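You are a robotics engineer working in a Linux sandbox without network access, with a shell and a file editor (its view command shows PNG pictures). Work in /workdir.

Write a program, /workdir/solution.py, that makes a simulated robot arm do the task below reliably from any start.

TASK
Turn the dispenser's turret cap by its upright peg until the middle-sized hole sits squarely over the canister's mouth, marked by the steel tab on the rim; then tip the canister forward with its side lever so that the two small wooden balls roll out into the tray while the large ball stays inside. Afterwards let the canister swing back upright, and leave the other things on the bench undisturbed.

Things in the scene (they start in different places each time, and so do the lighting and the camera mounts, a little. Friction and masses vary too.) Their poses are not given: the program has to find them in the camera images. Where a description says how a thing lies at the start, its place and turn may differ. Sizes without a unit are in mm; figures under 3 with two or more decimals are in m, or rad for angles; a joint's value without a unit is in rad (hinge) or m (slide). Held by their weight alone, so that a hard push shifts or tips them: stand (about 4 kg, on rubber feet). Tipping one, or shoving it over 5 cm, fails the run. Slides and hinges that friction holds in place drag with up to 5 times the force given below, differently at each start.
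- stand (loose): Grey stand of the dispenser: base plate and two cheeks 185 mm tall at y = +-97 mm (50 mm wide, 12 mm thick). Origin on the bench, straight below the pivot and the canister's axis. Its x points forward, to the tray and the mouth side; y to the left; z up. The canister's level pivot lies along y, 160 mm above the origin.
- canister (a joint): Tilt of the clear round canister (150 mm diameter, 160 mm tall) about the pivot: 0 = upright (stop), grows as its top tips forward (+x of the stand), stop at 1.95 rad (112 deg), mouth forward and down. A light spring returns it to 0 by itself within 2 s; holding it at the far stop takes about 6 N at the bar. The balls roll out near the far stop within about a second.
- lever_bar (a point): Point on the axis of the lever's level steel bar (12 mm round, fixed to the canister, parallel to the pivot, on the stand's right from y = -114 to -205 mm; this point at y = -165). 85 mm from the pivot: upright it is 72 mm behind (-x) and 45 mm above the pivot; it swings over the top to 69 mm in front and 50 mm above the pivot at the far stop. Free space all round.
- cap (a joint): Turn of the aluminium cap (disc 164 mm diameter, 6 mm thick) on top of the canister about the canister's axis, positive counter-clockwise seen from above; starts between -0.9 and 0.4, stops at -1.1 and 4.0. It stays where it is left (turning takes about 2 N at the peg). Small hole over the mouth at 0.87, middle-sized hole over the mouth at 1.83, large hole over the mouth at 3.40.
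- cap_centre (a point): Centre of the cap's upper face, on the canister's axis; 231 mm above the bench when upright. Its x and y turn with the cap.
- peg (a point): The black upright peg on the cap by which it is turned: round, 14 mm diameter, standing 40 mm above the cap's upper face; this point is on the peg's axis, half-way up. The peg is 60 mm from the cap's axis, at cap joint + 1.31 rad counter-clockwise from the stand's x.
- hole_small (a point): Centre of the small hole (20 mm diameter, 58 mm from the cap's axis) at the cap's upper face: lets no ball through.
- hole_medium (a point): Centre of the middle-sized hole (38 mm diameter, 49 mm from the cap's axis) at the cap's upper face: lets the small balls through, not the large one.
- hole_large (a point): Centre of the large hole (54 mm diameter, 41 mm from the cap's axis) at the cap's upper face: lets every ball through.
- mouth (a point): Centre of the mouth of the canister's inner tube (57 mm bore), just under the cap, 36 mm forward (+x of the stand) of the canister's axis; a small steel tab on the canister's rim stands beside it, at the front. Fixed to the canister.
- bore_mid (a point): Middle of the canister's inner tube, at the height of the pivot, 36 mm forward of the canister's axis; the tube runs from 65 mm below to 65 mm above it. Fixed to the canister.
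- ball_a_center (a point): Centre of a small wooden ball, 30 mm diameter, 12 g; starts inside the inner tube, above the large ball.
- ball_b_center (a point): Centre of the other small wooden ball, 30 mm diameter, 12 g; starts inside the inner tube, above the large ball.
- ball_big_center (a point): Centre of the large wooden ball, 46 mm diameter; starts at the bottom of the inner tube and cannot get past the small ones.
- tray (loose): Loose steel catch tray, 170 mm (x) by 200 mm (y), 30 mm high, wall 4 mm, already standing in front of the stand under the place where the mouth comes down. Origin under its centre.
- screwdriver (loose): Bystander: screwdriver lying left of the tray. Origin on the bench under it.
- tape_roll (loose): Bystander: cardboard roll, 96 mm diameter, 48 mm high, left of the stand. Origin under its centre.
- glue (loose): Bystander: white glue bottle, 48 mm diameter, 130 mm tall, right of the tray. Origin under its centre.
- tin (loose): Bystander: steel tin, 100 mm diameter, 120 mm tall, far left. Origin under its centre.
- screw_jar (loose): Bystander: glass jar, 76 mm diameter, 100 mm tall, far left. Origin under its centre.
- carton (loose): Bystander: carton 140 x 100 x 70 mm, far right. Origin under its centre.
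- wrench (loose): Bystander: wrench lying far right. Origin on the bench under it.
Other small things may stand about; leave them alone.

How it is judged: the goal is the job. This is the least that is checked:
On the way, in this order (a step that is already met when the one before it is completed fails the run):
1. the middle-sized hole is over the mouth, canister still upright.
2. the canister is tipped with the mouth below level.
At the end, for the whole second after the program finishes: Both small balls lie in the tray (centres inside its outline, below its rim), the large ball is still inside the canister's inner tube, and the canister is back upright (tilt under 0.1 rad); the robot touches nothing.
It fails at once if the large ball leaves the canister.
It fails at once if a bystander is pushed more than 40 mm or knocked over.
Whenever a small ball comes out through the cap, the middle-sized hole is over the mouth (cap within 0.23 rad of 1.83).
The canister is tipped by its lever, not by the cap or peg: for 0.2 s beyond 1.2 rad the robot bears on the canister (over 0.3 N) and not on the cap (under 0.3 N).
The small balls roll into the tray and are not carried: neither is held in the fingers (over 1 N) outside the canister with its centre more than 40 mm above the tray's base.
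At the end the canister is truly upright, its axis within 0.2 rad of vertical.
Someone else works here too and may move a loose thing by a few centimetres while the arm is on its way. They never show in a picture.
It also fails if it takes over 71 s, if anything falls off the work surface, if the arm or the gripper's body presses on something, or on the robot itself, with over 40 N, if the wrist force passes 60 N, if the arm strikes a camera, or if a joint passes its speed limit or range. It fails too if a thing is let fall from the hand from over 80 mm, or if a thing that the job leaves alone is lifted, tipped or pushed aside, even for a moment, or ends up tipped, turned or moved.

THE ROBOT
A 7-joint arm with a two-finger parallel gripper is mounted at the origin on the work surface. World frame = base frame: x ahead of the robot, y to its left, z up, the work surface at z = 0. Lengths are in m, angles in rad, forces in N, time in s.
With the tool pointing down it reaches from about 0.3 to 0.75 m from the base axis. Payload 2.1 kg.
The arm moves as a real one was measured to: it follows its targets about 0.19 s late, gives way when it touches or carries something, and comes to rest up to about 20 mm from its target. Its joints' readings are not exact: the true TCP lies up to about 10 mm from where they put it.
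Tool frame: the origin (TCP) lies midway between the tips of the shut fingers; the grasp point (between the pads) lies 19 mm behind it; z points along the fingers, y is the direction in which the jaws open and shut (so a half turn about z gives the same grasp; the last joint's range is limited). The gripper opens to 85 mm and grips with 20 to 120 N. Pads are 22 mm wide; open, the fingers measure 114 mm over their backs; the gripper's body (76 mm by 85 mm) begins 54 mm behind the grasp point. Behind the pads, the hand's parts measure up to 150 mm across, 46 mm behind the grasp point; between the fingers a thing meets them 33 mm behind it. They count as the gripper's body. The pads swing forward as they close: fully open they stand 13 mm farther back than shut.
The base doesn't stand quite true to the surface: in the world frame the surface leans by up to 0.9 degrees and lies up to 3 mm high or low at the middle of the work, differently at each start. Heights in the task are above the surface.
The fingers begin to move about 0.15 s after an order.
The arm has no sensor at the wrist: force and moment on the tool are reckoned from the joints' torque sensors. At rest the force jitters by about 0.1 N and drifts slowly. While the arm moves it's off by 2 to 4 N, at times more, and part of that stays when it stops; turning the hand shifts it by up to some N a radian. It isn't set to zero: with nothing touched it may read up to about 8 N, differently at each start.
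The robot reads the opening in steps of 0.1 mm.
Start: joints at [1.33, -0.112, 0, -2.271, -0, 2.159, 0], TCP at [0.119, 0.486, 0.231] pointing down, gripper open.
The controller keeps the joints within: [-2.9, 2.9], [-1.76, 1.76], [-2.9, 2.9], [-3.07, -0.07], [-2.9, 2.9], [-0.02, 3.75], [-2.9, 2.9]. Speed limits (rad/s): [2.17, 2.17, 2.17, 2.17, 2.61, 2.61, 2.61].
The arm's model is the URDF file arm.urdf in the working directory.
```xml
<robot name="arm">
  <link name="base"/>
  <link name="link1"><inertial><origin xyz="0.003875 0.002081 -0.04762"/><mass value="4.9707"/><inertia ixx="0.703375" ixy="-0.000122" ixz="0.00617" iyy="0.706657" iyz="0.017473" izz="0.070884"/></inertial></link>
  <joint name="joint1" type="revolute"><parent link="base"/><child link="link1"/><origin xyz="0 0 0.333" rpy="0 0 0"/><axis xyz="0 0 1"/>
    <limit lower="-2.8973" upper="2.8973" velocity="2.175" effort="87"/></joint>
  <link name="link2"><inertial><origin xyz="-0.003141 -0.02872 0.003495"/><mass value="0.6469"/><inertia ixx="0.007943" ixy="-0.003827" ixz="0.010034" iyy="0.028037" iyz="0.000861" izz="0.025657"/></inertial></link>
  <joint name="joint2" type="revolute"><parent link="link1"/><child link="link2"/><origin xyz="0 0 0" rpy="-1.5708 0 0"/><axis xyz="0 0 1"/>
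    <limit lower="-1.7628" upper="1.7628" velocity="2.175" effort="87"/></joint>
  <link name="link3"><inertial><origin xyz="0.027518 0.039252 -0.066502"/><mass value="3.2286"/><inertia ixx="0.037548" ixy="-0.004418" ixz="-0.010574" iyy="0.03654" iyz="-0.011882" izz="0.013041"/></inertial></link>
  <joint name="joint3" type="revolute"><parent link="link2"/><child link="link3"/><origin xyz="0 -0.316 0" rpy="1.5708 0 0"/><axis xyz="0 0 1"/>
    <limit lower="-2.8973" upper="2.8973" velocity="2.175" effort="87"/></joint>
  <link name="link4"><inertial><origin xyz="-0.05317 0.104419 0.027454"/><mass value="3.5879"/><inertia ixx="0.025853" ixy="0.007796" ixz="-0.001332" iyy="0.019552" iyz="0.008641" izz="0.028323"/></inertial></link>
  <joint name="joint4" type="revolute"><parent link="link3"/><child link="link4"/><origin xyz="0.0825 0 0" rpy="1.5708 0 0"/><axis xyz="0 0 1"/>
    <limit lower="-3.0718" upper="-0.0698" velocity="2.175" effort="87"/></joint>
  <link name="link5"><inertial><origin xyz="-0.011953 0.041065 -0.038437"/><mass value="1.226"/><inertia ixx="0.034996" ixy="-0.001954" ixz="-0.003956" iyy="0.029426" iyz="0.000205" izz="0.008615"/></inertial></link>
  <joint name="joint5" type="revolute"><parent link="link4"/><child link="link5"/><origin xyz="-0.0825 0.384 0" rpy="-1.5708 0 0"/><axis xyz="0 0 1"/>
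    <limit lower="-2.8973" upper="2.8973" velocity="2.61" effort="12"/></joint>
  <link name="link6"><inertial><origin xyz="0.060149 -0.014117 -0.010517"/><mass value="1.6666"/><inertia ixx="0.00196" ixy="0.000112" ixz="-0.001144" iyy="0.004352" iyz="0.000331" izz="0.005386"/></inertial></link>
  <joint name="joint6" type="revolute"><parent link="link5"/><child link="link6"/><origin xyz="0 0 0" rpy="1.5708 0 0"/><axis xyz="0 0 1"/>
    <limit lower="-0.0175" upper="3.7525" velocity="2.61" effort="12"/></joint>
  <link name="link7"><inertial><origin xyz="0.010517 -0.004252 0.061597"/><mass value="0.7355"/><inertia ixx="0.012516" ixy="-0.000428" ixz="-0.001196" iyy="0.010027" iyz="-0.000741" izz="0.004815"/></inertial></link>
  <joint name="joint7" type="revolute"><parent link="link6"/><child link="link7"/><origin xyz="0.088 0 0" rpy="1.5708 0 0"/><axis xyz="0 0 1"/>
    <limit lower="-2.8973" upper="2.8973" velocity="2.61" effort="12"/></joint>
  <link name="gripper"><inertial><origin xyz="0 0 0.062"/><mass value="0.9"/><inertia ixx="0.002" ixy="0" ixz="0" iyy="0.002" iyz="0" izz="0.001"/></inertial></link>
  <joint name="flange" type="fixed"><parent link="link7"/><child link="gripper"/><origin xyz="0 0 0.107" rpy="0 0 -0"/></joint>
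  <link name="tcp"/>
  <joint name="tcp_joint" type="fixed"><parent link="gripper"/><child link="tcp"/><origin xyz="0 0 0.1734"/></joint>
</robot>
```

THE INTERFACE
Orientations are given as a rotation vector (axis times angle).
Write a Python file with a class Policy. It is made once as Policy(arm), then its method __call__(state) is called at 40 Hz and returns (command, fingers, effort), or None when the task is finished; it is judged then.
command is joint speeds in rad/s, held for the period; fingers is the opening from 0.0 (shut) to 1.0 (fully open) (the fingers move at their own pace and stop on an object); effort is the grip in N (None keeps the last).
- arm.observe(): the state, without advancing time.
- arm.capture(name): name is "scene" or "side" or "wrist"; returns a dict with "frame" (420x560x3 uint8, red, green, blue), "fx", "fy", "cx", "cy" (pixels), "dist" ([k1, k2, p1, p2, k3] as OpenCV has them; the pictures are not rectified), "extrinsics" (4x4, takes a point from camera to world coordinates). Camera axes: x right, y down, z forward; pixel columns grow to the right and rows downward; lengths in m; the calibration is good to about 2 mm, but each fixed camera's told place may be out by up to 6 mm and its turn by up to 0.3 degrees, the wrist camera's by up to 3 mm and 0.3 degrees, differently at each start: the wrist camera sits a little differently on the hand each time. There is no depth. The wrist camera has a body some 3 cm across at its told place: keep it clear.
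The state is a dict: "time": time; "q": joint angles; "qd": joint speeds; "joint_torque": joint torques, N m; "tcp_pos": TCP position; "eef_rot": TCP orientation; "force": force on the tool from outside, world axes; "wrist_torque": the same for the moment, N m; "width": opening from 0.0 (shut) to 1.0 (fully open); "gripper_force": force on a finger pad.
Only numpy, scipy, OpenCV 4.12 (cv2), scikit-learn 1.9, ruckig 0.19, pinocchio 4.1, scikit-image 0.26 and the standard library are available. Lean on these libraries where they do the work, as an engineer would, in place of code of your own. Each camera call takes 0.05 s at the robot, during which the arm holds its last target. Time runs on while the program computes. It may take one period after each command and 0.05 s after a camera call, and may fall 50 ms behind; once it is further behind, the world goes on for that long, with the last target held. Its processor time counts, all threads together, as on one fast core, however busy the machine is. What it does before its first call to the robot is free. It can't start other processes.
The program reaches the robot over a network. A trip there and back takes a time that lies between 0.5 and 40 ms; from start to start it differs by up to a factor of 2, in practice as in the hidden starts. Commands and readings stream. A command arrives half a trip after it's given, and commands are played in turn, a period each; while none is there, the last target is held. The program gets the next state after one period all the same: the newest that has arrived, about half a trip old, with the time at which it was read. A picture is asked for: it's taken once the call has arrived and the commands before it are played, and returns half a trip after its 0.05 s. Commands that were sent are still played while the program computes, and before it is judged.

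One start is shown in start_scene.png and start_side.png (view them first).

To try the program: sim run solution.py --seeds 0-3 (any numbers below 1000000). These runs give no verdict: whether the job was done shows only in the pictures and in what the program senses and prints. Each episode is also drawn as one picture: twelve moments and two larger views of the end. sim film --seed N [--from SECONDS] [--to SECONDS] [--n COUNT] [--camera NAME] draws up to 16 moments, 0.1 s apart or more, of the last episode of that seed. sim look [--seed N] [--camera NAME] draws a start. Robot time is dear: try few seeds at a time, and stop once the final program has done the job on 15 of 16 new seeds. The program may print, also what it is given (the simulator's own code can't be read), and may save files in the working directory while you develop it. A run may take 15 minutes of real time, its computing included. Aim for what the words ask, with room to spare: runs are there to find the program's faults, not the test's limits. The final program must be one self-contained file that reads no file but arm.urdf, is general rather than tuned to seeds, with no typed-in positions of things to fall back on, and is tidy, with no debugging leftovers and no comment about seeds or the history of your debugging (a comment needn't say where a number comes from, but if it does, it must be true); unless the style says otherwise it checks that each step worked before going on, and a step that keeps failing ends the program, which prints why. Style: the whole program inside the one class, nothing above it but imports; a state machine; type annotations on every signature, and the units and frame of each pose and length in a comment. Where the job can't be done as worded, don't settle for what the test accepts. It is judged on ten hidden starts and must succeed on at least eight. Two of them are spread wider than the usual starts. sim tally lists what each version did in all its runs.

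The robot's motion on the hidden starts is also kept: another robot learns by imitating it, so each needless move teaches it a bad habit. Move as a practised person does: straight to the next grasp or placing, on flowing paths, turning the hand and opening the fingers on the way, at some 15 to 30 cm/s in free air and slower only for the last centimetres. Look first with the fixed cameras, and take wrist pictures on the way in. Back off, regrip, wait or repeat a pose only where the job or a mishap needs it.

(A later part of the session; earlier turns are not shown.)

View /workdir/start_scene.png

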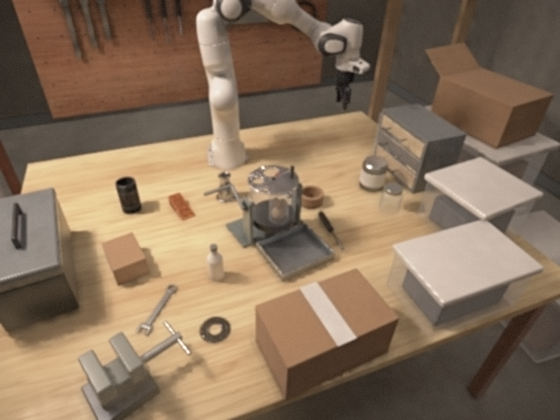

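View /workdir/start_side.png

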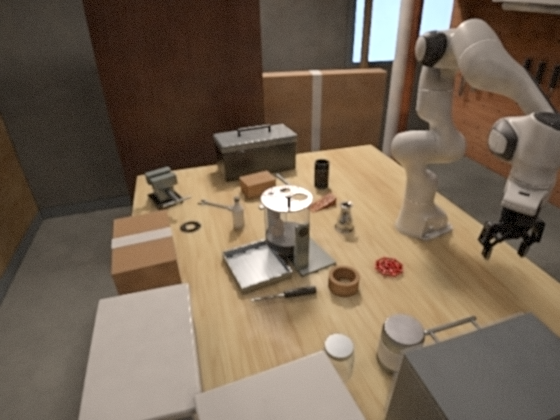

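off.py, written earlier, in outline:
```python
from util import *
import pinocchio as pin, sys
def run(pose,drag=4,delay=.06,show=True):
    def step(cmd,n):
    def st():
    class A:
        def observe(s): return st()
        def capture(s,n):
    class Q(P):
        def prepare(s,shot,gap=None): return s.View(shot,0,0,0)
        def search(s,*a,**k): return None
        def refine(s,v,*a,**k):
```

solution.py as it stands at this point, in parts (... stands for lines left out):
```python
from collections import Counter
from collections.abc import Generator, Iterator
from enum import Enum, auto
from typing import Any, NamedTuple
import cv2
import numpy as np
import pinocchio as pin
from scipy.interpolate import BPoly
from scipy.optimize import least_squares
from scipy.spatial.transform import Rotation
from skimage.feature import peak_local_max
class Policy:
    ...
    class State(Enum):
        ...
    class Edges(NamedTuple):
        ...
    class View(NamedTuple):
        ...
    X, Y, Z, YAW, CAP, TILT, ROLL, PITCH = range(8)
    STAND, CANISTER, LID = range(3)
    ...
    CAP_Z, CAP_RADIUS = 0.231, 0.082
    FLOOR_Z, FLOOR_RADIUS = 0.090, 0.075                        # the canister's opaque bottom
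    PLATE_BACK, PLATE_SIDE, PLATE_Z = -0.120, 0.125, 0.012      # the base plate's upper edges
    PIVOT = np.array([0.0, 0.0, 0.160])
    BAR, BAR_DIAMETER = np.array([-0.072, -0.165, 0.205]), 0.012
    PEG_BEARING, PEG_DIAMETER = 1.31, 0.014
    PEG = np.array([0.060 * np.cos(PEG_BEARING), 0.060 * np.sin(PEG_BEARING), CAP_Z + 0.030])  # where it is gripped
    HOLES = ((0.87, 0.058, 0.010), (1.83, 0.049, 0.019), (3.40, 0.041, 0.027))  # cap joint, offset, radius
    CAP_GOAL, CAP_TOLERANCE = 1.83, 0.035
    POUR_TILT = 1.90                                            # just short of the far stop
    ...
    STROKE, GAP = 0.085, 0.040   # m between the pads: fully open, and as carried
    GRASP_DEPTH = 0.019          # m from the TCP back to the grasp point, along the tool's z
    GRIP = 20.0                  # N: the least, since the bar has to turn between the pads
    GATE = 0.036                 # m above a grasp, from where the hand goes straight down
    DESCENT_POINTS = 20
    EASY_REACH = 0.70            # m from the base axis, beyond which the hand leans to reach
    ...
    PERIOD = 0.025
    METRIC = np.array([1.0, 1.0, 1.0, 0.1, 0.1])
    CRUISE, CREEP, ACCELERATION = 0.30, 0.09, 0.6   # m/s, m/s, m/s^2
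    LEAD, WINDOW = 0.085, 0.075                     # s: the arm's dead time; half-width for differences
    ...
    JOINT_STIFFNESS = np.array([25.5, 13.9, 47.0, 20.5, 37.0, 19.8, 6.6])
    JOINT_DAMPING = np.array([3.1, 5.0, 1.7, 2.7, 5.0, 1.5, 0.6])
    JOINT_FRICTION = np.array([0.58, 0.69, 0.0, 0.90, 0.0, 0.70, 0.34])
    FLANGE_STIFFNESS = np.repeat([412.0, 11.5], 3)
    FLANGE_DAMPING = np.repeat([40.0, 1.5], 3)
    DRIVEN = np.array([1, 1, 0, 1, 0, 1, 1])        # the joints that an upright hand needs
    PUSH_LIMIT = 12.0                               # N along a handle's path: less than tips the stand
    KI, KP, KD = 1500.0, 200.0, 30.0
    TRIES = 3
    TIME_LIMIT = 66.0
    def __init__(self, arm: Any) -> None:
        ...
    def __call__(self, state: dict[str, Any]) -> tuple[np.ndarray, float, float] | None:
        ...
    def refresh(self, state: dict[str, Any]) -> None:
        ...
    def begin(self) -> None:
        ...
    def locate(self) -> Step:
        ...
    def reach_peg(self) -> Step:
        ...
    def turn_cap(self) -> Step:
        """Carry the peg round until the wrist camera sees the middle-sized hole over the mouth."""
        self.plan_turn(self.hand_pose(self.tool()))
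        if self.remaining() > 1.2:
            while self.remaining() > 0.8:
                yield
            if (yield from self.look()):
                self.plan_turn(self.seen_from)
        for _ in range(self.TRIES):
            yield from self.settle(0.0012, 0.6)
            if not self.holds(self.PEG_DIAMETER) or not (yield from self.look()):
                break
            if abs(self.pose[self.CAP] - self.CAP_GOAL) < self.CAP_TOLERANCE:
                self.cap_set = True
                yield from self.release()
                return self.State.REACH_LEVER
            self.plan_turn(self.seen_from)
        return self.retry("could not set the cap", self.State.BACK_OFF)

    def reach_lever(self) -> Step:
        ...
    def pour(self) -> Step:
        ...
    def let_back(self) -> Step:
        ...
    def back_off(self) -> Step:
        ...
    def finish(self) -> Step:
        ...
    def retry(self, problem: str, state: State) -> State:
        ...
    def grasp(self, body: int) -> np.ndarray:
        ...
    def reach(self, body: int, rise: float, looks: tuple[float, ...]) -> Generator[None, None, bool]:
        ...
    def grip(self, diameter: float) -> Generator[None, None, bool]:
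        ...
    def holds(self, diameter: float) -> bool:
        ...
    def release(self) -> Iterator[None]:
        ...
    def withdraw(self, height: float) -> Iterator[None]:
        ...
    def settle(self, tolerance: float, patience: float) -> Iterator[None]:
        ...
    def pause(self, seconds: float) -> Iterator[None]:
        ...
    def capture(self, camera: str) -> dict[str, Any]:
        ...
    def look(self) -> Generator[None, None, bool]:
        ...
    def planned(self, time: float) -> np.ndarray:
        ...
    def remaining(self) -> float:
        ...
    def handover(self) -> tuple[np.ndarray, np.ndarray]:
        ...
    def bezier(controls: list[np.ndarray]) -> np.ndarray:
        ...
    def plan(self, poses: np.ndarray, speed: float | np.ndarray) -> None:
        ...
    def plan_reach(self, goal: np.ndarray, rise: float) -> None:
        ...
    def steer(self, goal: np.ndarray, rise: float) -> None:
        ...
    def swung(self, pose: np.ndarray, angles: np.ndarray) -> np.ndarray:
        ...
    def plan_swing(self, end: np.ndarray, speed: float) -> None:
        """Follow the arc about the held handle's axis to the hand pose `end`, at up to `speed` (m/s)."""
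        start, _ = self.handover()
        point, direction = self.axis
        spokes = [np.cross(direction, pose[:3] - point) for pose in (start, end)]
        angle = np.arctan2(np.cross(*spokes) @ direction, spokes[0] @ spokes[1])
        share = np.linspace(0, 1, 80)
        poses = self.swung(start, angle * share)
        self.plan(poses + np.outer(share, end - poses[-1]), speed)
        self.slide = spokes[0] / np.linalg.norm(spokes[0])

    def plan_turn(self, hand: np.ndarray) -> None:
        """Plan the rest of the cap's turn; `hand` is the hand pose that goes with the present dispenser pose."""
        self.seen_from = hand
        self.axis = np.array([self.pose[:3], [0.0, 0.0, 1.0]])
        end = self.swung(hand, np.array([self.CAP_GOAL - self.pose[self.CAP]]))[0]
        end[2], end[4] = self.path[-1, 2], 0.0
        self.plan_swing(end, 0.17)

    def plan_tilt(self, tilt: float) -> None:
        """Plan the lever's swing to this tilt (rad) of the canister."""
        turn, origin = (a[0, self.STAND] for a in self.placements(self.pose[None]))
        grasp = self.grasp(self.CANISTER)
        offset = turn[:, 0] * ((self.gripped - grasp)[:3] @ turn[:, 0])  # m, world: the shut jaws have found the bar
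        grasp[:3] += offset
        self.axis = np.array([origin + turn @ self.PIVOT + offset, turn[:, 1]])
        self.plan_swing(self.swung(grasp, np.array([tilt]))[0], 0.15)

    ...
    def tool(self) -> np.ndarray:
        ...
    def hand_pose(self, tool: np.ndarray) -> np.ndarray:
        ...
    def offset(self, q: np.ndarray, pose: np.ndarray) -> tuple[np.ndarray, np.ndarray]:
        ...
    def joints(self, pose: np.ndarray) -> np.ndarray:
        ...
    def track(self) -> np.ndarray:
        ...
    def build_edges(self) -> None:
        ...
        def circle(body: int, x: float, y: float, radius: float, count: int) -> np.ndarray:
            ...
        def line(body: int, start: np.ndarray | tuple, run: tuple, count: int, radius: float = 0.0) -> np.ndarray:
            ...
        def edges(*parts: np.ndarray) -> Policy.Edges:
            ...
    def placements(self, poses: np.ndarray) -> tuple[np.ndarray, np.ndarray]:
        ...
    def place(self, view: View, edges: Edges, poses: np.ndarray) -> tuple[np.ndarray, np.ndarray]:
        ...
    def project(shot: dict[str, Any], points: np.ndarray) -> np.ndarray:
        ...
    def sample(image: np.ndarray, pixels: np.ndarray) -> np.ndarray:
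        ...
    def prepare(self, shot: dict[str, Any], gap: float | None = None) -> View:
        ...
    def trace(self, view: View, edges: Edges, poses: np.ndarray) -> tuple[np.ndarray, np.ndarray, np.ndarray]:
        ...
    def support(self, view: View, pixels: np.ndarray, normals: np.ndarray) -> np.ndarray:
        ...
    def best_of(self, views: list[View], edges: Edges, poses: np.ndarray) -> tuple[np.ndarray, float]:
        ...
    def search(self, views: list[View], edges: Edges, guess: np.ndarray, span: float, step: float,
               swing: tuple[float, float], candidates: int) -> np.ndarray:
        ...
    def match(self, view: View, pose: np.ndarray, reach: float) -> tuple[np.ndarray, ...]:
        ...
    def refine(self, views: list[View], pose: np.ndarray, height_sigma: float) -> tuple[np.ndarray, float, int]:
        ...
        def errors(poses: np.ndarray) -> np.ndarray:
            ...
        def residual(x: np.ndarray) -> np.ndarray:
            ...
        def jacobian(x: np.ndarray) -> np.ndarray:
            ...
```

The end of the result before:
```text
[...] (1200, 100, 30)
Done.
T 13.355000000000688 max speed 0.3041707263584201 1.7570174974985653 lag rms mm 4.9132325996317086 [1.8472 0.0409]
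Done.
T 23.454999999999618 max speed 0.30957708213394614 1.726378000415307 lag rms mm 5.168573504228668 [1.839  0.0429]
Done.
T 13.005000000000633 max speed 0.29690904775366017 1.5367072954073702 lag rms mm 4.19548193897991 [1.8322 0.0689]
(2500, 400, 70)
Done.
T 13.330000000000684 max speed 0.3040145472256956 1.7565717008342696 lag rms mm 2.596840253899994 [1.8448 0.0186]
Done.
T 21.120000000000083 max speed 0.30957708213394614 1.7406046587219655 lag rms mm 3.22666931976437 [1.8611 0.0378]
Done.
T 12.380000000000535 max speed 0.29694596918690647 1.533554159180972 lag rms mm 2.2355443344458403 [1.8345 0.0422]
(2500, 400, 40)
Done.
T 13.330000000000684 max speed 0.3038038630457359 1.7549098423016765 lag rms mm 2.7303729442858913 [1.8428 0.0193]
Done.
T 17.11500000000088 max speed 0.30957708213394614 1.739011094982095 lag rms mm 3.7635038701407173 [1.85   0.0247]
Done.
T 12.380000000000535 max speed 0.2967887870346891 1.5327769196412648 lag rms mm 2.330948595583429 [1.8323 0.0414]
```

```bash
cd /workdir; sed -i 's/KI, KP, KD = .*/KI, KP, KD = 2200.0, 350.0, 60.0/' solution.py; python -c "
from off import *
np.set_printoptions(precision=3)
run([.64,-.08,.231,.6,-.9,0,0,0],10,.09,True)" | awk 'NR>38 && NR<150'
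```

```text
3.95 reach_peg    [ 0.672 -0.031  0.262 -0.568  0.   ] v 0.03 e [0.1 1.5 0.5] push 0.0 cap -0.900 tilt 0.000 cmd 0.44
4.05 reach_peg    [ 0.672 -0.031  0.26  -0.568  0.001] v 0.00 e [0.1 1.4 0.8] push 0.0 cap -0.900 tilt 0.000 cmd 0.05
4.15 reach_peg    [ 0.672 -0.03   0.26  -0.567  0.001] v 0.00 e [0.1 1.2 0.8] push 0.0 cap -0.900 tilt 0.000 cmd 0.01
4.25 turn_cap     [ 0.672 -0.03   0.26  -0.567  0.001] v 0.00 e [0.1 1.1 0.9] push 0.0 cap -0.900 tilt 0.000 cmd 0.04
4.35 turn_cap     [ 0.672 -0.03   0.26  -0.567  0.001] v 0.00 e [0.1 1.1 0.9] push 0.1 cap -0.900 tilt 0.000 cmd 0.51
4.45 turn_cap     [ 0.672 -0.03   0.26  -0.562  0.001] v 0.00 e [-0.5  1.5  0.8] push 0.3 cap -0.900 tilt 0.000 cmd 0.90
4.55 turn_cap     [ 0.672 -0.03   0.26  -0.528  0.001] v 0.00 e [-2.6  2.7  0.8] push 0.9 cap -0.899 tilt 0.000 cmd 1.60
4.65 turn_cap     [ 0.671 -0.03   0.26  -0.452  0.005] v 0.00 e [-7.6  5.2  0.8] push 2.4 cap -0.898 tilt 0.000 cmd 1.61
4.75 turn_cap     [ 0.669 -0.029  0.26  -0.323  0.007] v 0.06 e [-13.7   7.2   0.9] push 5.3 cap -0.868 tilt 0.000 cmd 1.49
4.85 turn_cap     [ 0.659 -0.024  0.26  -0.172  0.002] v 0.15 e [-11.8   3.9   1. ] push 8.5 cap -0.678 tilt 0.000 cmd 1.50
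4.95 turn_cap     [ 0.645 -0.021  0.26  -0.023 -0.001] v 0.14 e [-6.   1.3  0.8] push 10.3 cap -0.426 tilt 0.000 cmd 1.52
5.05 turn_cap     [ 0.634 -0.021  0.26   0.124 -0.001] v 0.09 e [-3.7  0.6  0.9] push 11.2 cap -0.235 tilt 0.000 cmd 1.55
5.15 turn_cap     [ 0.624 -0.023  0.26   0.27  -0.001] v 0.11 e [-2.7  0.3  0.9] push 11.9 cap -0.074 tilt 0.000 cmd 1.55
5.25 turn_cap     [ 0.614 -0.027  0.26   0.416  0.002] v 0.11 e [0.  1.1 0.9] push 12.0 cap 0.121 tilt 0.000 cmd 1.57
5.35 turn_cap     [ 0.605 -0.032  0.26   0.562  0.003] v 0.08 e [0.9 1.8 0.9] push 11.6 cap 0.290 tilt 0.000 cmd 1.60
5.45 turn_cap     [ 0.6   -0.037  0.26   0.708  0.001] v 0.08 e [0.  1.2 0.9] push 11.3 cap 0.420 tilt 0.000 cmd 1.60
5.55 turn_cap     [ 0.594 -0.043  0.26   0.854  0.001] v 0.09 e [-0.1  1.   0.9] push 11.2 cap 0.561 tilt 0.000 cmd 1.60
5.65 turn_cap     [ 0.589 -0.051  0.26   0.999  0.001] v 0.09 e [0.1 1.5 0.9] push 11.0 cap 0.718 tilt 0.000 cmd 1.61
5.75 turn_cap     [ 0.585 -0.058  0.26   1.145  0.001] v 0.08 e [-0.1  1.2  0.9] push 10.7 cap 0.860 tilt 0.000 cmd 1.62
5.90 turn_cap     [ 0.582 -0.07   0.26   1.374  0.001] v 0.08 e [-0.4  0.1  0.9] push 10.6 cap 1.068 tilt 0.000 cmd 2.35
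6.00 turn_cap     [ 0.581 -0.078  0.26   1.495  0.001] v 0.07 e [-0.2 -0.8  0.9] push 10.7 cap 1.202 tilt 0.000 cmd 1.54
6.10 turn_cap     [ 0.581 -0.086  0.26   1.651 -0.   ] v 0.10 e [-0.1 -1.6  0.9] push 11.0 cap 1.342 tilt 0.000 cmd 1.52
6.20 turn_cap     [ 0.583 -0.097  0.26   1.801 -0.003] v 0.11 e [-0.1 -0.1  0.8] push 11.2 cap 1.523 tilt 0.000 cmd 0.97
6.30 turn_cap     [ 0.587 -0.107  0.26   1.942 -0.005] v 0.09 e [-0.7  1.2  0.9] push 11.0 cap 1.699 tilt 0.000 cmd 0.26
6.40 turn_cap     [ 0.59  -0.112  0.26   2.055 -0.005] v 0.05 e [-1.1  1.6  0.9] push 10.6 cap 1.814 tilt 0.000 cmd 0.23
6.50 turn_cap     [ 0.592 -0.115  0.26   2.116 -0.003] v 0.02 e [-1.3  1.7  0.9] push 10.2 cap 1.866 tilt 0.000 cmd 0.31
6.60 turn_cap     [ 0.592 -0.115  0.26   2.13  -0.004] v 0.00 e [-1.5  2.1  0.9] push 9.6 cap 1.879 tilt 0.000 cmd 0.01
6.70 turn_cap     [ 0.592 -0.115  0.26   2.13  -0.004] v 0.00 e [-1.5  2.1  0.9] push 9.1 cap 1.881 tilt 0.000 cmd 0.02
6.80 turn_cap     [ 0.593 -0.115  0.26   2.13  -0.004] v 0.00 e [-1.6  2.2  0.8] push 8.5 cap 1.882 tilt 0.000 cmd 0.03
6.90 turn_cap     [ 0.593 -0.115  0.26   2.13  -0.004] v 0.00 e [-1.6  2.3  0.9] push 7.9 cap 1.883 tilt 0.000 cmd 0.03
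7.00 turn_cap     [ 0.593 -0.115  0.26   2.13  -0.004] v 0.00 e [-1.7  2.3  0.9] push 7.2 cap 1.884 tilt 0.000 cmd 0.03
7.10 turn_cap     [ 0.593 -0.115  0.26   2.129 -0.004] v 0.00 e [-1.7  2.4  0.9] push 6.6 cap 1.885 tilt 0.000 cmd 0.03
7.26 turn_cap     [ 0.593 -0.116  0.26   2.129 -0.004] v 0.00 e [-1.7  2.4  0.9] push 5.8 cap 1.887 tilt 0.000 cmd 0.39
7.36 turn_cap     [ 0.593 -0.116  0.26   2.129 -0.004] v 0.00 e [-1.8  2.4  0.9] push 5.1 cap 1.887 tilt 0.000 cmd 0.55
7.46 turn_cap     [ 0.593 -0.116  0.26   2.122 -0.004] v 0.00 e [-1.9  2.5  0.9] push 4.5 cap 1.888 tilt 0.000 cmd 0.09
7.56 turn_cap     [ 0.593 -0.116  0.26   2.089 -0.004] v 0.00 e [-2.1  2.8  0.9] push 3.7 cap 1.888 tilt 0.000 cmd 0.49
7.66 turn_cap     [ 0.593 -0.116  0.26   2.071 -0.004] v 0.00 e [-2.1  2.8  0.9] push 2.9 cap 1.888 tilt 0.000 cmd 0.03
7.76 turn_cap     [ 0.593 -0.116  0.26   2.071 -0.004] v 0.00 e [-2.1  2.8  0.9] push 2.2 cap 1.888 tilt 0.000 cmd 0.03
7.86 turn_cap     [ 0.593 -0.116  0.26   2.071 -0.004] v 0.00 e [-2.1  2.8  0.9] push 1.4 cap 1.888 tilt 0.000 cmd 0.03
7.96 turn_cap     [ 0.593 -0.116  0.26   2.071 -0.004] v 0.00 e [-2.1  2.8  0.9] push 0.6 cap 1.888 tilt 0.000 cmd 0.03
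8.06 turn_cap     [ 0.593 -0.116  0.26   2.071 -0.004] v 0.00 e [-2.1  2.8  0.9] push -0.2 cap 1.888 tilt 0.000 cmd 0.03
8.16 turn_cap     [ 0.593 -0.116  0.26   2.071 -0.004] v 0.00 e [-2.1  2.8  0.9] push -0.9 cap 1.888 tilt 0.000 cmd 0.03
8.31 turn_cap     [ 0.593 -0.115  0.26   2.071 -0.004] v 0.00 e [-2.1  2.7  0.9] push -1.9 cap 1.887 tilt 0.000 cmd 0.63
8.41 turn_cap     [ 0.593 -0.115  0.26   2.071 -0.004] v 0.00 e [-2.1  2.7  0.9] push -2.7 cap 1.887 tilt 0.000 cmd 0.64
8.51 turn_cap     [ 0.593 -0.115  0.26   2.062 -0.004] v 0.00 e [-2.1  2.7  0.9] push -3.4 cap 1.886 tilt 0.000 cmd 0.17
8.61 turn_cap     [ 0.593 -0.115  0.26   2.025 -0.004] v 0.00 e [-2.   2.7  0.9] push -4.2 cap 1.885 tilt 0.000 cmd 0.36
8.71 turn_cap     [ 0.593 -0.115  0.26   2.01  -0.004] v 0.00 e [-2.   2.6  0.9] push -4.9 cap 1.884 tilt 0.000 cmd 0.03
8.81 turn_cap     [ 0.593 -0.115  0.26   2.01  -0.004] v 0.00 e [-1.9  2.6  0.9] push -5.6 cap 1.883 tilt 0.000 cmd 0.03
8.91 turn_cap     [ 0.593 -0.115  0.26   2.011 -0.004] v 0.00 e [-1.9  2.5  0.9] push -6.3 cap 1.882 tilt 0.000 cmd 0.03
9.02 turn_cap     [ 0.593 -0.115  0.26   2.011 -0.004] v 0.00 e [-1.9  2.4  0.9] push -7.0 cap 1.880 tilt 0.000 cmd 0.03
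9.12 turn_cap     [ 0.593 -0.115  0.26   2.011 -0.004] v 0.00 e [-1.8  2.4  0.9] push -7.6 cap 1.879 tilt 0.000 cmd 0.02
9.22 turn_cap     [ 0.592 -0.115  0.26   2.011 -0.004] v 0.00 e [-1.7  2.3  0.9] push -8.3 cap 1.877 tilt 0.000 cmd 0.02
9.27 back_off     [ 0.592 -0.115  0.26   2.011 -0.004] v 0.00 e [-1.7  2.2  0.9] push 0.0 cap 1.875 tilt 0.000 cmd 1.52
9.37 back_off     [ 0.592 -0.115  0.26   2.011 -0.004] v 0.00 e [-1.6  2.1  0.9] push 0.0 cap 1.873 tilt 0.000 cmd 0.62
9.47 back_off     [ 0.592 -0.115  0.26   2.011 -0.003] v 0.00 e [-1.6  2.1  0.9] push 0.0 cap 1.872 tilt 0.000 cmd 0.54
9.57 back_off     [ 0.592 -0.115  0.26   2.003 -0.003] v 0.00 e [-1.5  2.   1. ] push 0.0 cap 1.872 tilt 0.000 cmd 0.16
9.67 back_off     [ 0.592 -0.115  0.26   1.971 -0.003] v 0.00 e [-1.4  1.9  1.1] push 0.0 cap 1.872 tilt 0.000 cmd 0.26
9.77 back_off     [ 0.592 -0.114  0.26   1.958 -0.002] v 0.02 e [-1.   1.5  2. ] push 0.0 cap 1.872 tilt 0.000 cmd 0.34
9.87 back_off     [ 0.591 -0.114  0.265  1.958  0.001] v 0.08 e [0.2 1.  4.3] push 0.0 cap 1.872 tilt 0.000 cmd 0.48
9.97 back_off     [ 0.59  -0.113  0.276  1.959  0.003] v 0.15 e [0.9 0.5 5.6] push 0.0 cap 1.872 tilt 0.000 cmd 0.54
10.07 back_off     [ 0.59  -0.113  0.295  1.96   0.003] v 0.22 e [0.9 0.3 5.8] push 0.0 cap 1.872 tilt 0.000 cmd 0.39
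10.17 back_off     [ 0.59  -0.113  0.318  1.96   0.002] v 0.22 e [0.9 0.1 4.1] push 0.0 cap 1.872 tilt 0.000 cmd 0.22
10.27 back_off     [ 0.59  -0.113  0.337  1.961  0.003] v 0.16 e [ 1.2 -0.1  0.4] push 0.0 cap 1.872 tilt 0.000 cmd 0.08
10.37 back_off     [ 0.59  -0.113  0.35   1.961  0.002] v 0.09 e [ 1.1 -0.2 -2.8] push 0.0 cap 1.872 tilt 0.000 cmd 0.35
10.47 back_off     [ 0.59  -0.112  0.355  1.962  0.001] v 0.02 e [ 0.8 -0.2 -4.3] push 0.0 cap 1.872 tilt 0.000 cmd 0.24
10.50 locate       [ 0.59  -0.112  0.355  1.962  0.001] v 0.01 e [ 0.7 -0.2 -4.3] push 0.0 cap 1.872 tilt 0.000 cmd 0.02
10.69 reach_peg    [ 0.59  -0.112  0.354  1.962  0.002] v 0.01 e [ 0.9 -0.4 -3. ] push 0.0 cap 1.872 tilt 0.000 cmd 0.44
10.79 reach_peg    [ 0.59  -0.112  0.353  1.963  0.002] v 0.00 e [ 0.9 -0.5 -2.1] push 0.0 cap 1.872 tilt 0.000 cmd 0.73
10.95 reach_peg    [ 0.591 -0.112  0.354  1.97   0.001] v 0.02 e [ 0.7 -0.7 -0.1] push 0.0 cap 1.872 tilt 0.000 cmd 0.62
11.05 reach_peg    [ 0.592 -0.113  0.359  1.993 -0.003] v 0.07 e [-0.2 -1.   2.7] push 0.0 cap 1.872 tilt 0.000 cmd 0.60
11.15 reach_peg    [ 0.592 -0.113  0.365  2.039  0.001] v 0.02 e [ 0.7 -1.6  0.3] push 0.0 cap 1.872 tilt 0.000 cmd 0.52
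11.25 reach_peg    [ 0.592 -0.114  0.362  2.094  0.004] v 0.06 e [ 1.1 -1.7 -4.3] push 0.0 cap 1.872 tilt 0.000 cmd 0.62
11.35 reach_peg    [ 0.593 -0.115  0.351  2.148  0.002] v 0.16 e [ 0.1 -1.1 -7.6] push 0.0 cap 1.872 tilt 0.000 cmd 0.44
11.45 reach_peg    [ 0.593 -0.116  0.332  2.193 -0.001] v 0.22 e [-0.8 -0.3 -7.7] push 0.0 cap 1.872 tilt 0.000 cmd 0.28
11.55 reach_peg    [ 0.593 -0.116  0.31   2.22  -0.002] v 0.19 e [-0.8  0.1 -3.5] push 0.0 cap 1.872 tilt 0.000 cmd 0.56
11.65 reach_peg    [ 0.592 -0.116  0.294  2.226 -0.001] v 0.13 e [0.1 0.1 1.1] push 0.0 cap 1.872 tilt 0.000 cmd 0.18
11.75 reach_peg    [ 0.591 -0.116  0.283  2.224  0.001] v 0.09 e [0.7 0.1 2.9] push 0.0 cap 1.872 tilt 0.000 cmd 0.21
11.85 reach_peg    [ 0.591 -0.116  0.275  2.219  0.002] v 0.07 e [0.5 0.2 2.1] push 0.0 cap 1.872 tilt 0.000 cmd 0.13
11.95 reach_peg    [ 0.592 -0.116  0.268  2.216  0.001] v 0.07 e [-0.1  0.3  0.3] push 0.0 cap 1.872 tilt 0.000 cmd 0.05
12.05 reach_peg    [ 0.592 -0.116  0.262  2.216 -0.   ] v 0.04 e [-0.6  0.5  0.3] push 0.0 cap 1.872 tilt 0.000 cmd 0.46
12.15 reach_peg    [ 0.592 -0.116  0.26   2.216 -0.001] v 0.01 e [-0.3  0.4  1.3] push 0.0 cap 1.872 tilt 0.000 cmd 0.06
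12.25 reach_peg    [ 0.592 -0.116  0.26   2.215 -0.001] v 0.00 e [-0.2  0.4  1.4] push 0.0 cap 1.872 tilt 0.000 cmd 0.01
12.35 turn_cap     [ 0.592 -0.116  0.26   2.215 -0.001] v 0.00 e [-0.2  0.4  1.4] push -0.0 cap 1.872 tilt 0.000 cmd 0.03
12.45 turn_cap     [ 0.592 -0.116  0.26   2.215 -0.001] v 0.00 e [-0.2  0.4  1.4] push -0.1 cap 1.872 tilt 0.000 cmd 0.45
12.55 turn_cap     [ 0.592 -0.116  0.26   2.213 -0.001] v 0.00 e [-0.3  0.6  1.3] push -0.2 cap 1.872 tilt 0.000 cmd 0.15
12.65 turn_cap     [ 0.592 -0.116  0.26   2.19  -0.001] v 0.00 e [-1.4  2.   1.3] push -0.6 cap 1.872 tilt 0.000 cmd 0.61
12.75 turn_cap     [ 0.592 -0.116  0.26   2.17  -0.001] v 0.00 e [-1.5  2.   1.3] push -1.2 cap 1.871 tilt 0.000 cmd 0.02
12.85 turn_cap     [ 0.592 -0.116  0.26   2.17  -0.001] v 0.00 e [-1.5  2.   1.4] push -1.7 cap 1.871 tilt 0.000 cmd 0.02
12.95 turn_cap     [ 0.592 -0.116  0.26   2.17  -0.001] v 0.00 e [-1.5  2.   1.4] push -2.3 cap 1.870 tilt 0.000 cmd 0.02
13.05 turn_cap     [ 0.592 -0.116  0.26   2.17  -0.001] v 0.00 e [-1.4  1.9  1.4] push -2.8 cap 1.870 tilt 0.000 cmd 0.02
13.15 turn_cap     [ 0.592 -0.116  0.26   2.17  -0.001] v 0.00 e [-1.4  1.9  1.4] push -3.3 cap 1.869 tilt 0.000 cmd 0.02
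13.25 turn_cap     [ 0.592 -0.116  0.26   2.17  -0.001] v 0.00 e [-1.4  1.9  1.4] push -3.8 cap 1.868 tilt 0.000 cmd 0.02
13.40 turn_cap     [ 0.592 -0.116  0.26   2.171 -0.001] v 0.00 e [-1.4  1.8  1.4] push -4.5 cap 1.867 tilt 0.000 cmd 0.39
13.50 turn_cap     [ 0.592 -0.116  0.26   2.171 -0.001] v 0.00 e [-1.3  1.7  1.4] push -5.0 cap 1.866 tilt 0.000 cmd 0.45
13.60 turn_cap     [ 0.592 -0.116  0.26   2.167 -0.001] v 0.00 e [-1.3  1.7  1.4] push -5.4 cap 1.865 tilt 0.000 cmd 0.12
13.70 turn_cap     [ 0.592 -0.116  0.26   2.141 -0.001] v 0.00 e [-1.2  1.7  1.4] push -5.9 cap 1.864 tilt 0.000 cmd 0.11
13.80 turn_cap     [ 0.592 -0.116  0.26   2.13  -0.   ] v 0.00 e [-1.2  1.6  1.4] push -6.3 cap 1.863 tilt 0.000 cmd 0.02
13.90 turn_cap     [ 0.592 -0.116  0.26   2.13  -0.   ] v 0.00 e [-1.1  1.5  1.4] push -6.8 cap 1.862 tilt 0.000 cmd 0.02
14.00 turn_cap     [ 0.592 -0.116  0.26   2.13  -0.   ] v 0.00 e [-1.1  1.5  1.4] push -7.2 cap 1.860 tilt 0.000 cmd 0.02
14.10 turn_cap     [ 0.592 -0.116  0.26   2.13  -0.   ] v 0.00 e [-1.   1.4  1.4] push -7.6 cap 1.859 tilt 0.000 cmd 0.01
14.20 turn_cap     [ 0.592 -0.116  0.26   2.13  -0.   ] v 0.00 e [-1.   1.3  1.4] push -7.9 cap 1.857 tilt 0.000 cmd 0.01
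14.30 turn_cap     [ 0.592 -0.115  0.26   2.13  -0.   ] v 0.00 e [-0.9  1.2  1.4] push -8.3 cap 1.855 tilt 0.000 cmd 0.01
14.46 turn_cap     [ 0.591 -0.115  0.26   2.131  0.   ] v 0.00 e [-0.8  1.1  1.4] push 0.0 cap 1.852 tilt 0.000 cmd 0.00
14.56 turn_cap     [ 0.591 -0.115  0.26   2.131  0.   ] v 0.00 e [-0.8  1.1  1.4] push 0.0 cap 1.852 tilt 0.000 cmd 0.00
14.61 reach_lever  [ 0.591 -0.115  0.26   2.131  0.   ] v 0.00 e [-0.8  1.1  1.4] push 0.0 cap 1.852 tilt 0.000 cmd 0.25
14.66 reach_lever  [ 0.591 -0.115  0.26   2.131  0.   ] v 0.00 e [-0.8  1.   1.4] push 0.0 cap 1.852 tilt 0.000 cmd 0.35
14.76 reach_lever  [ 0.591 -0.115  0.26   2.131  0.   ] v 0.00 e [-0.8  1.   1.4] push 0.0 cap 1.852 tilt 0.000 cmd 0.33
14.86 reach_lever  [ 0.591 -0.116  0.26   2.13  -0.   ] v 0.03 e [0.5 0.1 1.9] push 0.0 cap 1.852 tilt 0.000 cmd 0.48
15.01 reach_lever  [ 0.596 -0.128  0.264  2.137 -0.02 ] v 0.14 e [3.6 0.1 2.4] push 0.0 cap 1.852 tilt 0.000 cmd 0.79
15.11 reach_lever  [ 0.603 -0.142  0.269  2.141 -0.058] v 0.18 e [ 4.5 -0.5  1.7] push 0.0 cap 1.852 tilt 0.000 cmd 1.03
15.21 reach_lever  [ 0.614 -0.159  0.275  2.146 -0.114] v 0.25 e [ 4.8 -2.2  1. ] push 0.0 cap 1.852 tilt 0.000 cmd 1.04
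```

```bash
cd /workdir; python - <<'E'
s=open('solution.py').read()
def rep(a,b):
    global s
    assert s.count(a)==1,a
    s=s.replace(a,b)
rep("""        self.plan(poses + np.outer(share, end - poses[-1]), speed)
""","""        poses[:, :3] += np.outer(share, end[:3] - poses[-1, :3])
        to_go = abs(angle) * (1 - share)  # rad
        self.plan(poses, speed * np.clip(0.2 + 2.0 * to_go, 0.0, 1.0))
""")
rep('"""Follow the arc about the held handle\'s axis to the hand pose `end`, at up to `speed` (m/s)."""','"""Follow the arc about the held handle\'s axis to the point `end` (m, world), at up to `speed` (m/s)."""')
rep("for pose in (start, end)]","for pose in (start, end)]")
rep("""        end[2], end[4] = self.path[-1, 2], 0.0
        self.plan_swing(end, 0.17)""","""        self.plan_swing(np.r_[end[:2], self.path[-1, 2]], 0.17)""")
rep("np.array([tilt]))[0], 0.15","np.array([tilt]))[0, :3], 0.15")
rep("""            self.plan_turn(self.seen_from)
        return""","""            self.plan_turn(self.seen_from)
            self.push = abs(self.push) * np.sign(self.CAP_GOAL - self.pose[self.CAP])
        return""")
open('solution.py','w').write(s)
E
python -c "
from off import *
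run([.53,.05,.231,.1,-.3,0,0,0],4,.06,None);run([.64,-.08,.231,.6,-.9,0,0,0],10,.09,None);run([.44,.2,.231,-.6,.4,0,0,0],2,.05,None)
"
cat > go.sh <<'E'
cat solution.py tail.py > dev.py; sim run dev.py --seeds $1
E
bash go.sh 0-1
```

```text
Done.
T 13.805000000000758 max speed 0.30299813015893656 1.6686083822804092 lag rms mm 2.9215099196112484 [1.8372 0.0218]
Done.
T 14.955000000000938 max speed 0.30957708213394614 1.6445499210569867 lag rms mm 3.7981997562893497 [1.8582 0.0383]
Done.
T 12.85500000000061 max speed 0.29651540572168195 1.5400730354051473 lag rms mm 2.495392270160275 [1.8276 0.0456]
seed 0: ran (15.08 s, 0.84 s of it while the program computed)
  peaks (forces smoothed over 0.04 s; joint_speed as a share of its limit): {'wrist_N': 13.99, 'joint_speed': 0.66}
  printed:
       0.00 fit [ 0.567  0.047  0.233  0.357  0.298 -0.003 -0.003 -0.018] 0.75 244 1.635
    0.74 REACH_PEG err [ 0.031  0.109 -0.   ] push 0.0
       2.74 fit [ 0.582  0.041  0.241  0.322  0.378 -0.01   0.001 -0.02 ] 0.95 135 0.146
       3.14 fit [ 0.58   0.04   0.24   0.321  0.373 -0.005  0.001 -0.024] 0.95 144 0.112
    4.14 TURN_CAP err [ 0.179  1.132 -0.284] push 0.0
       5.02 fit [ 0.577  0.042  0.24   0.323  1.195 -0.002  0.003 -0.023] 0.99 110 0.42
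       5.72 fit [ 0.575  0.041  0.239  0.314  1.862 -0.005 -0.001 -0.019] 0.98 104 0.149
    6.01 REACH_LEVER err [ 0.888  1.75  -0.255] push 0.0
       6.33 fit [ 0.575  0.041  0.24   0.316  1.861 -0.008 -0.    -0.022] 0.98 119 0.123
    7.91 POUR err [ 0.21   0.911 -0.317] push 0.0
    10.79 LET_BACK err [-13.107  -4.415  -1.03 ] push -1.7
    12.67 FINISH err [ 0.447  0.775 -0.21 ] push 0.0
    Done.
    data/r_1799216434.923.pkl
seed 1: ran (16.69 s, 1.77 s of it while the program computed)
  peaks (forces smoothed over 0.04 s; joint_speed as a share of its limit): {'wrist_N': 12.95, 'joint_speed': 0.66}
  printed:
       0.00 fit [ 0.482  0.075  0.228  0.146 -0.18   0.018 -0.015  0.014] 0.84 273 0.37
    1.94 REACH_PEG err [ 0.031  0.109 -0.   ] push 0.0
       3.82 fit [ 0.492  0.073  0.239  0.146 -0.24  -0.003  0.    -0.005] 0.98 122 0.122
       4.19 fit [ 0.49   0.07   0.236  0.147 -0.243 -0.001 -0.003 -0.006] 0.99 145 0.125
    5.20 TURN_CAP err [ 0.366 -0.229 -0.042] push 0.0
       6.50 fit [ 0.49   0.074  0.237  0.155  1.225 -0.006 -0.011 -0.005] 0.96 108 0.245
       7.20 fit [ 0.489  0.075  0.237  0.149  1.873 -0.005 -0.02  -0.009] 0.92 97 0.252
       7.58 fit [ 0.489  0.076  0.236  0.153  1.83  -0.008 -0.019 -0.006] 0.94 101 0.991
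    7.85 REACH_LEVER err [ 0.083 -0.681 -0.94 ] push 0.0
       8.18 fit [ 0.489  0.076  0.237  0.15   1.819  0.    -0.02  -0.01 ] 0.92 112 0.1
    9.70 POUR err [ 0.255  0.864 -0.046] push 0.0
    12.57 LET_BACK err [-21.956  -1.58  -15.418] push 6.8
    14.44 FINISH err [ 3.028  1.116 -0.629] push 0.0
    Done.
    data/r_1799216443.793.pkl
seed 0 drawn, picture: /workdir/pics/film_17_0.png
seed 1 drawn, picture: /workdir/pics/film_17_1.png
2 run
```

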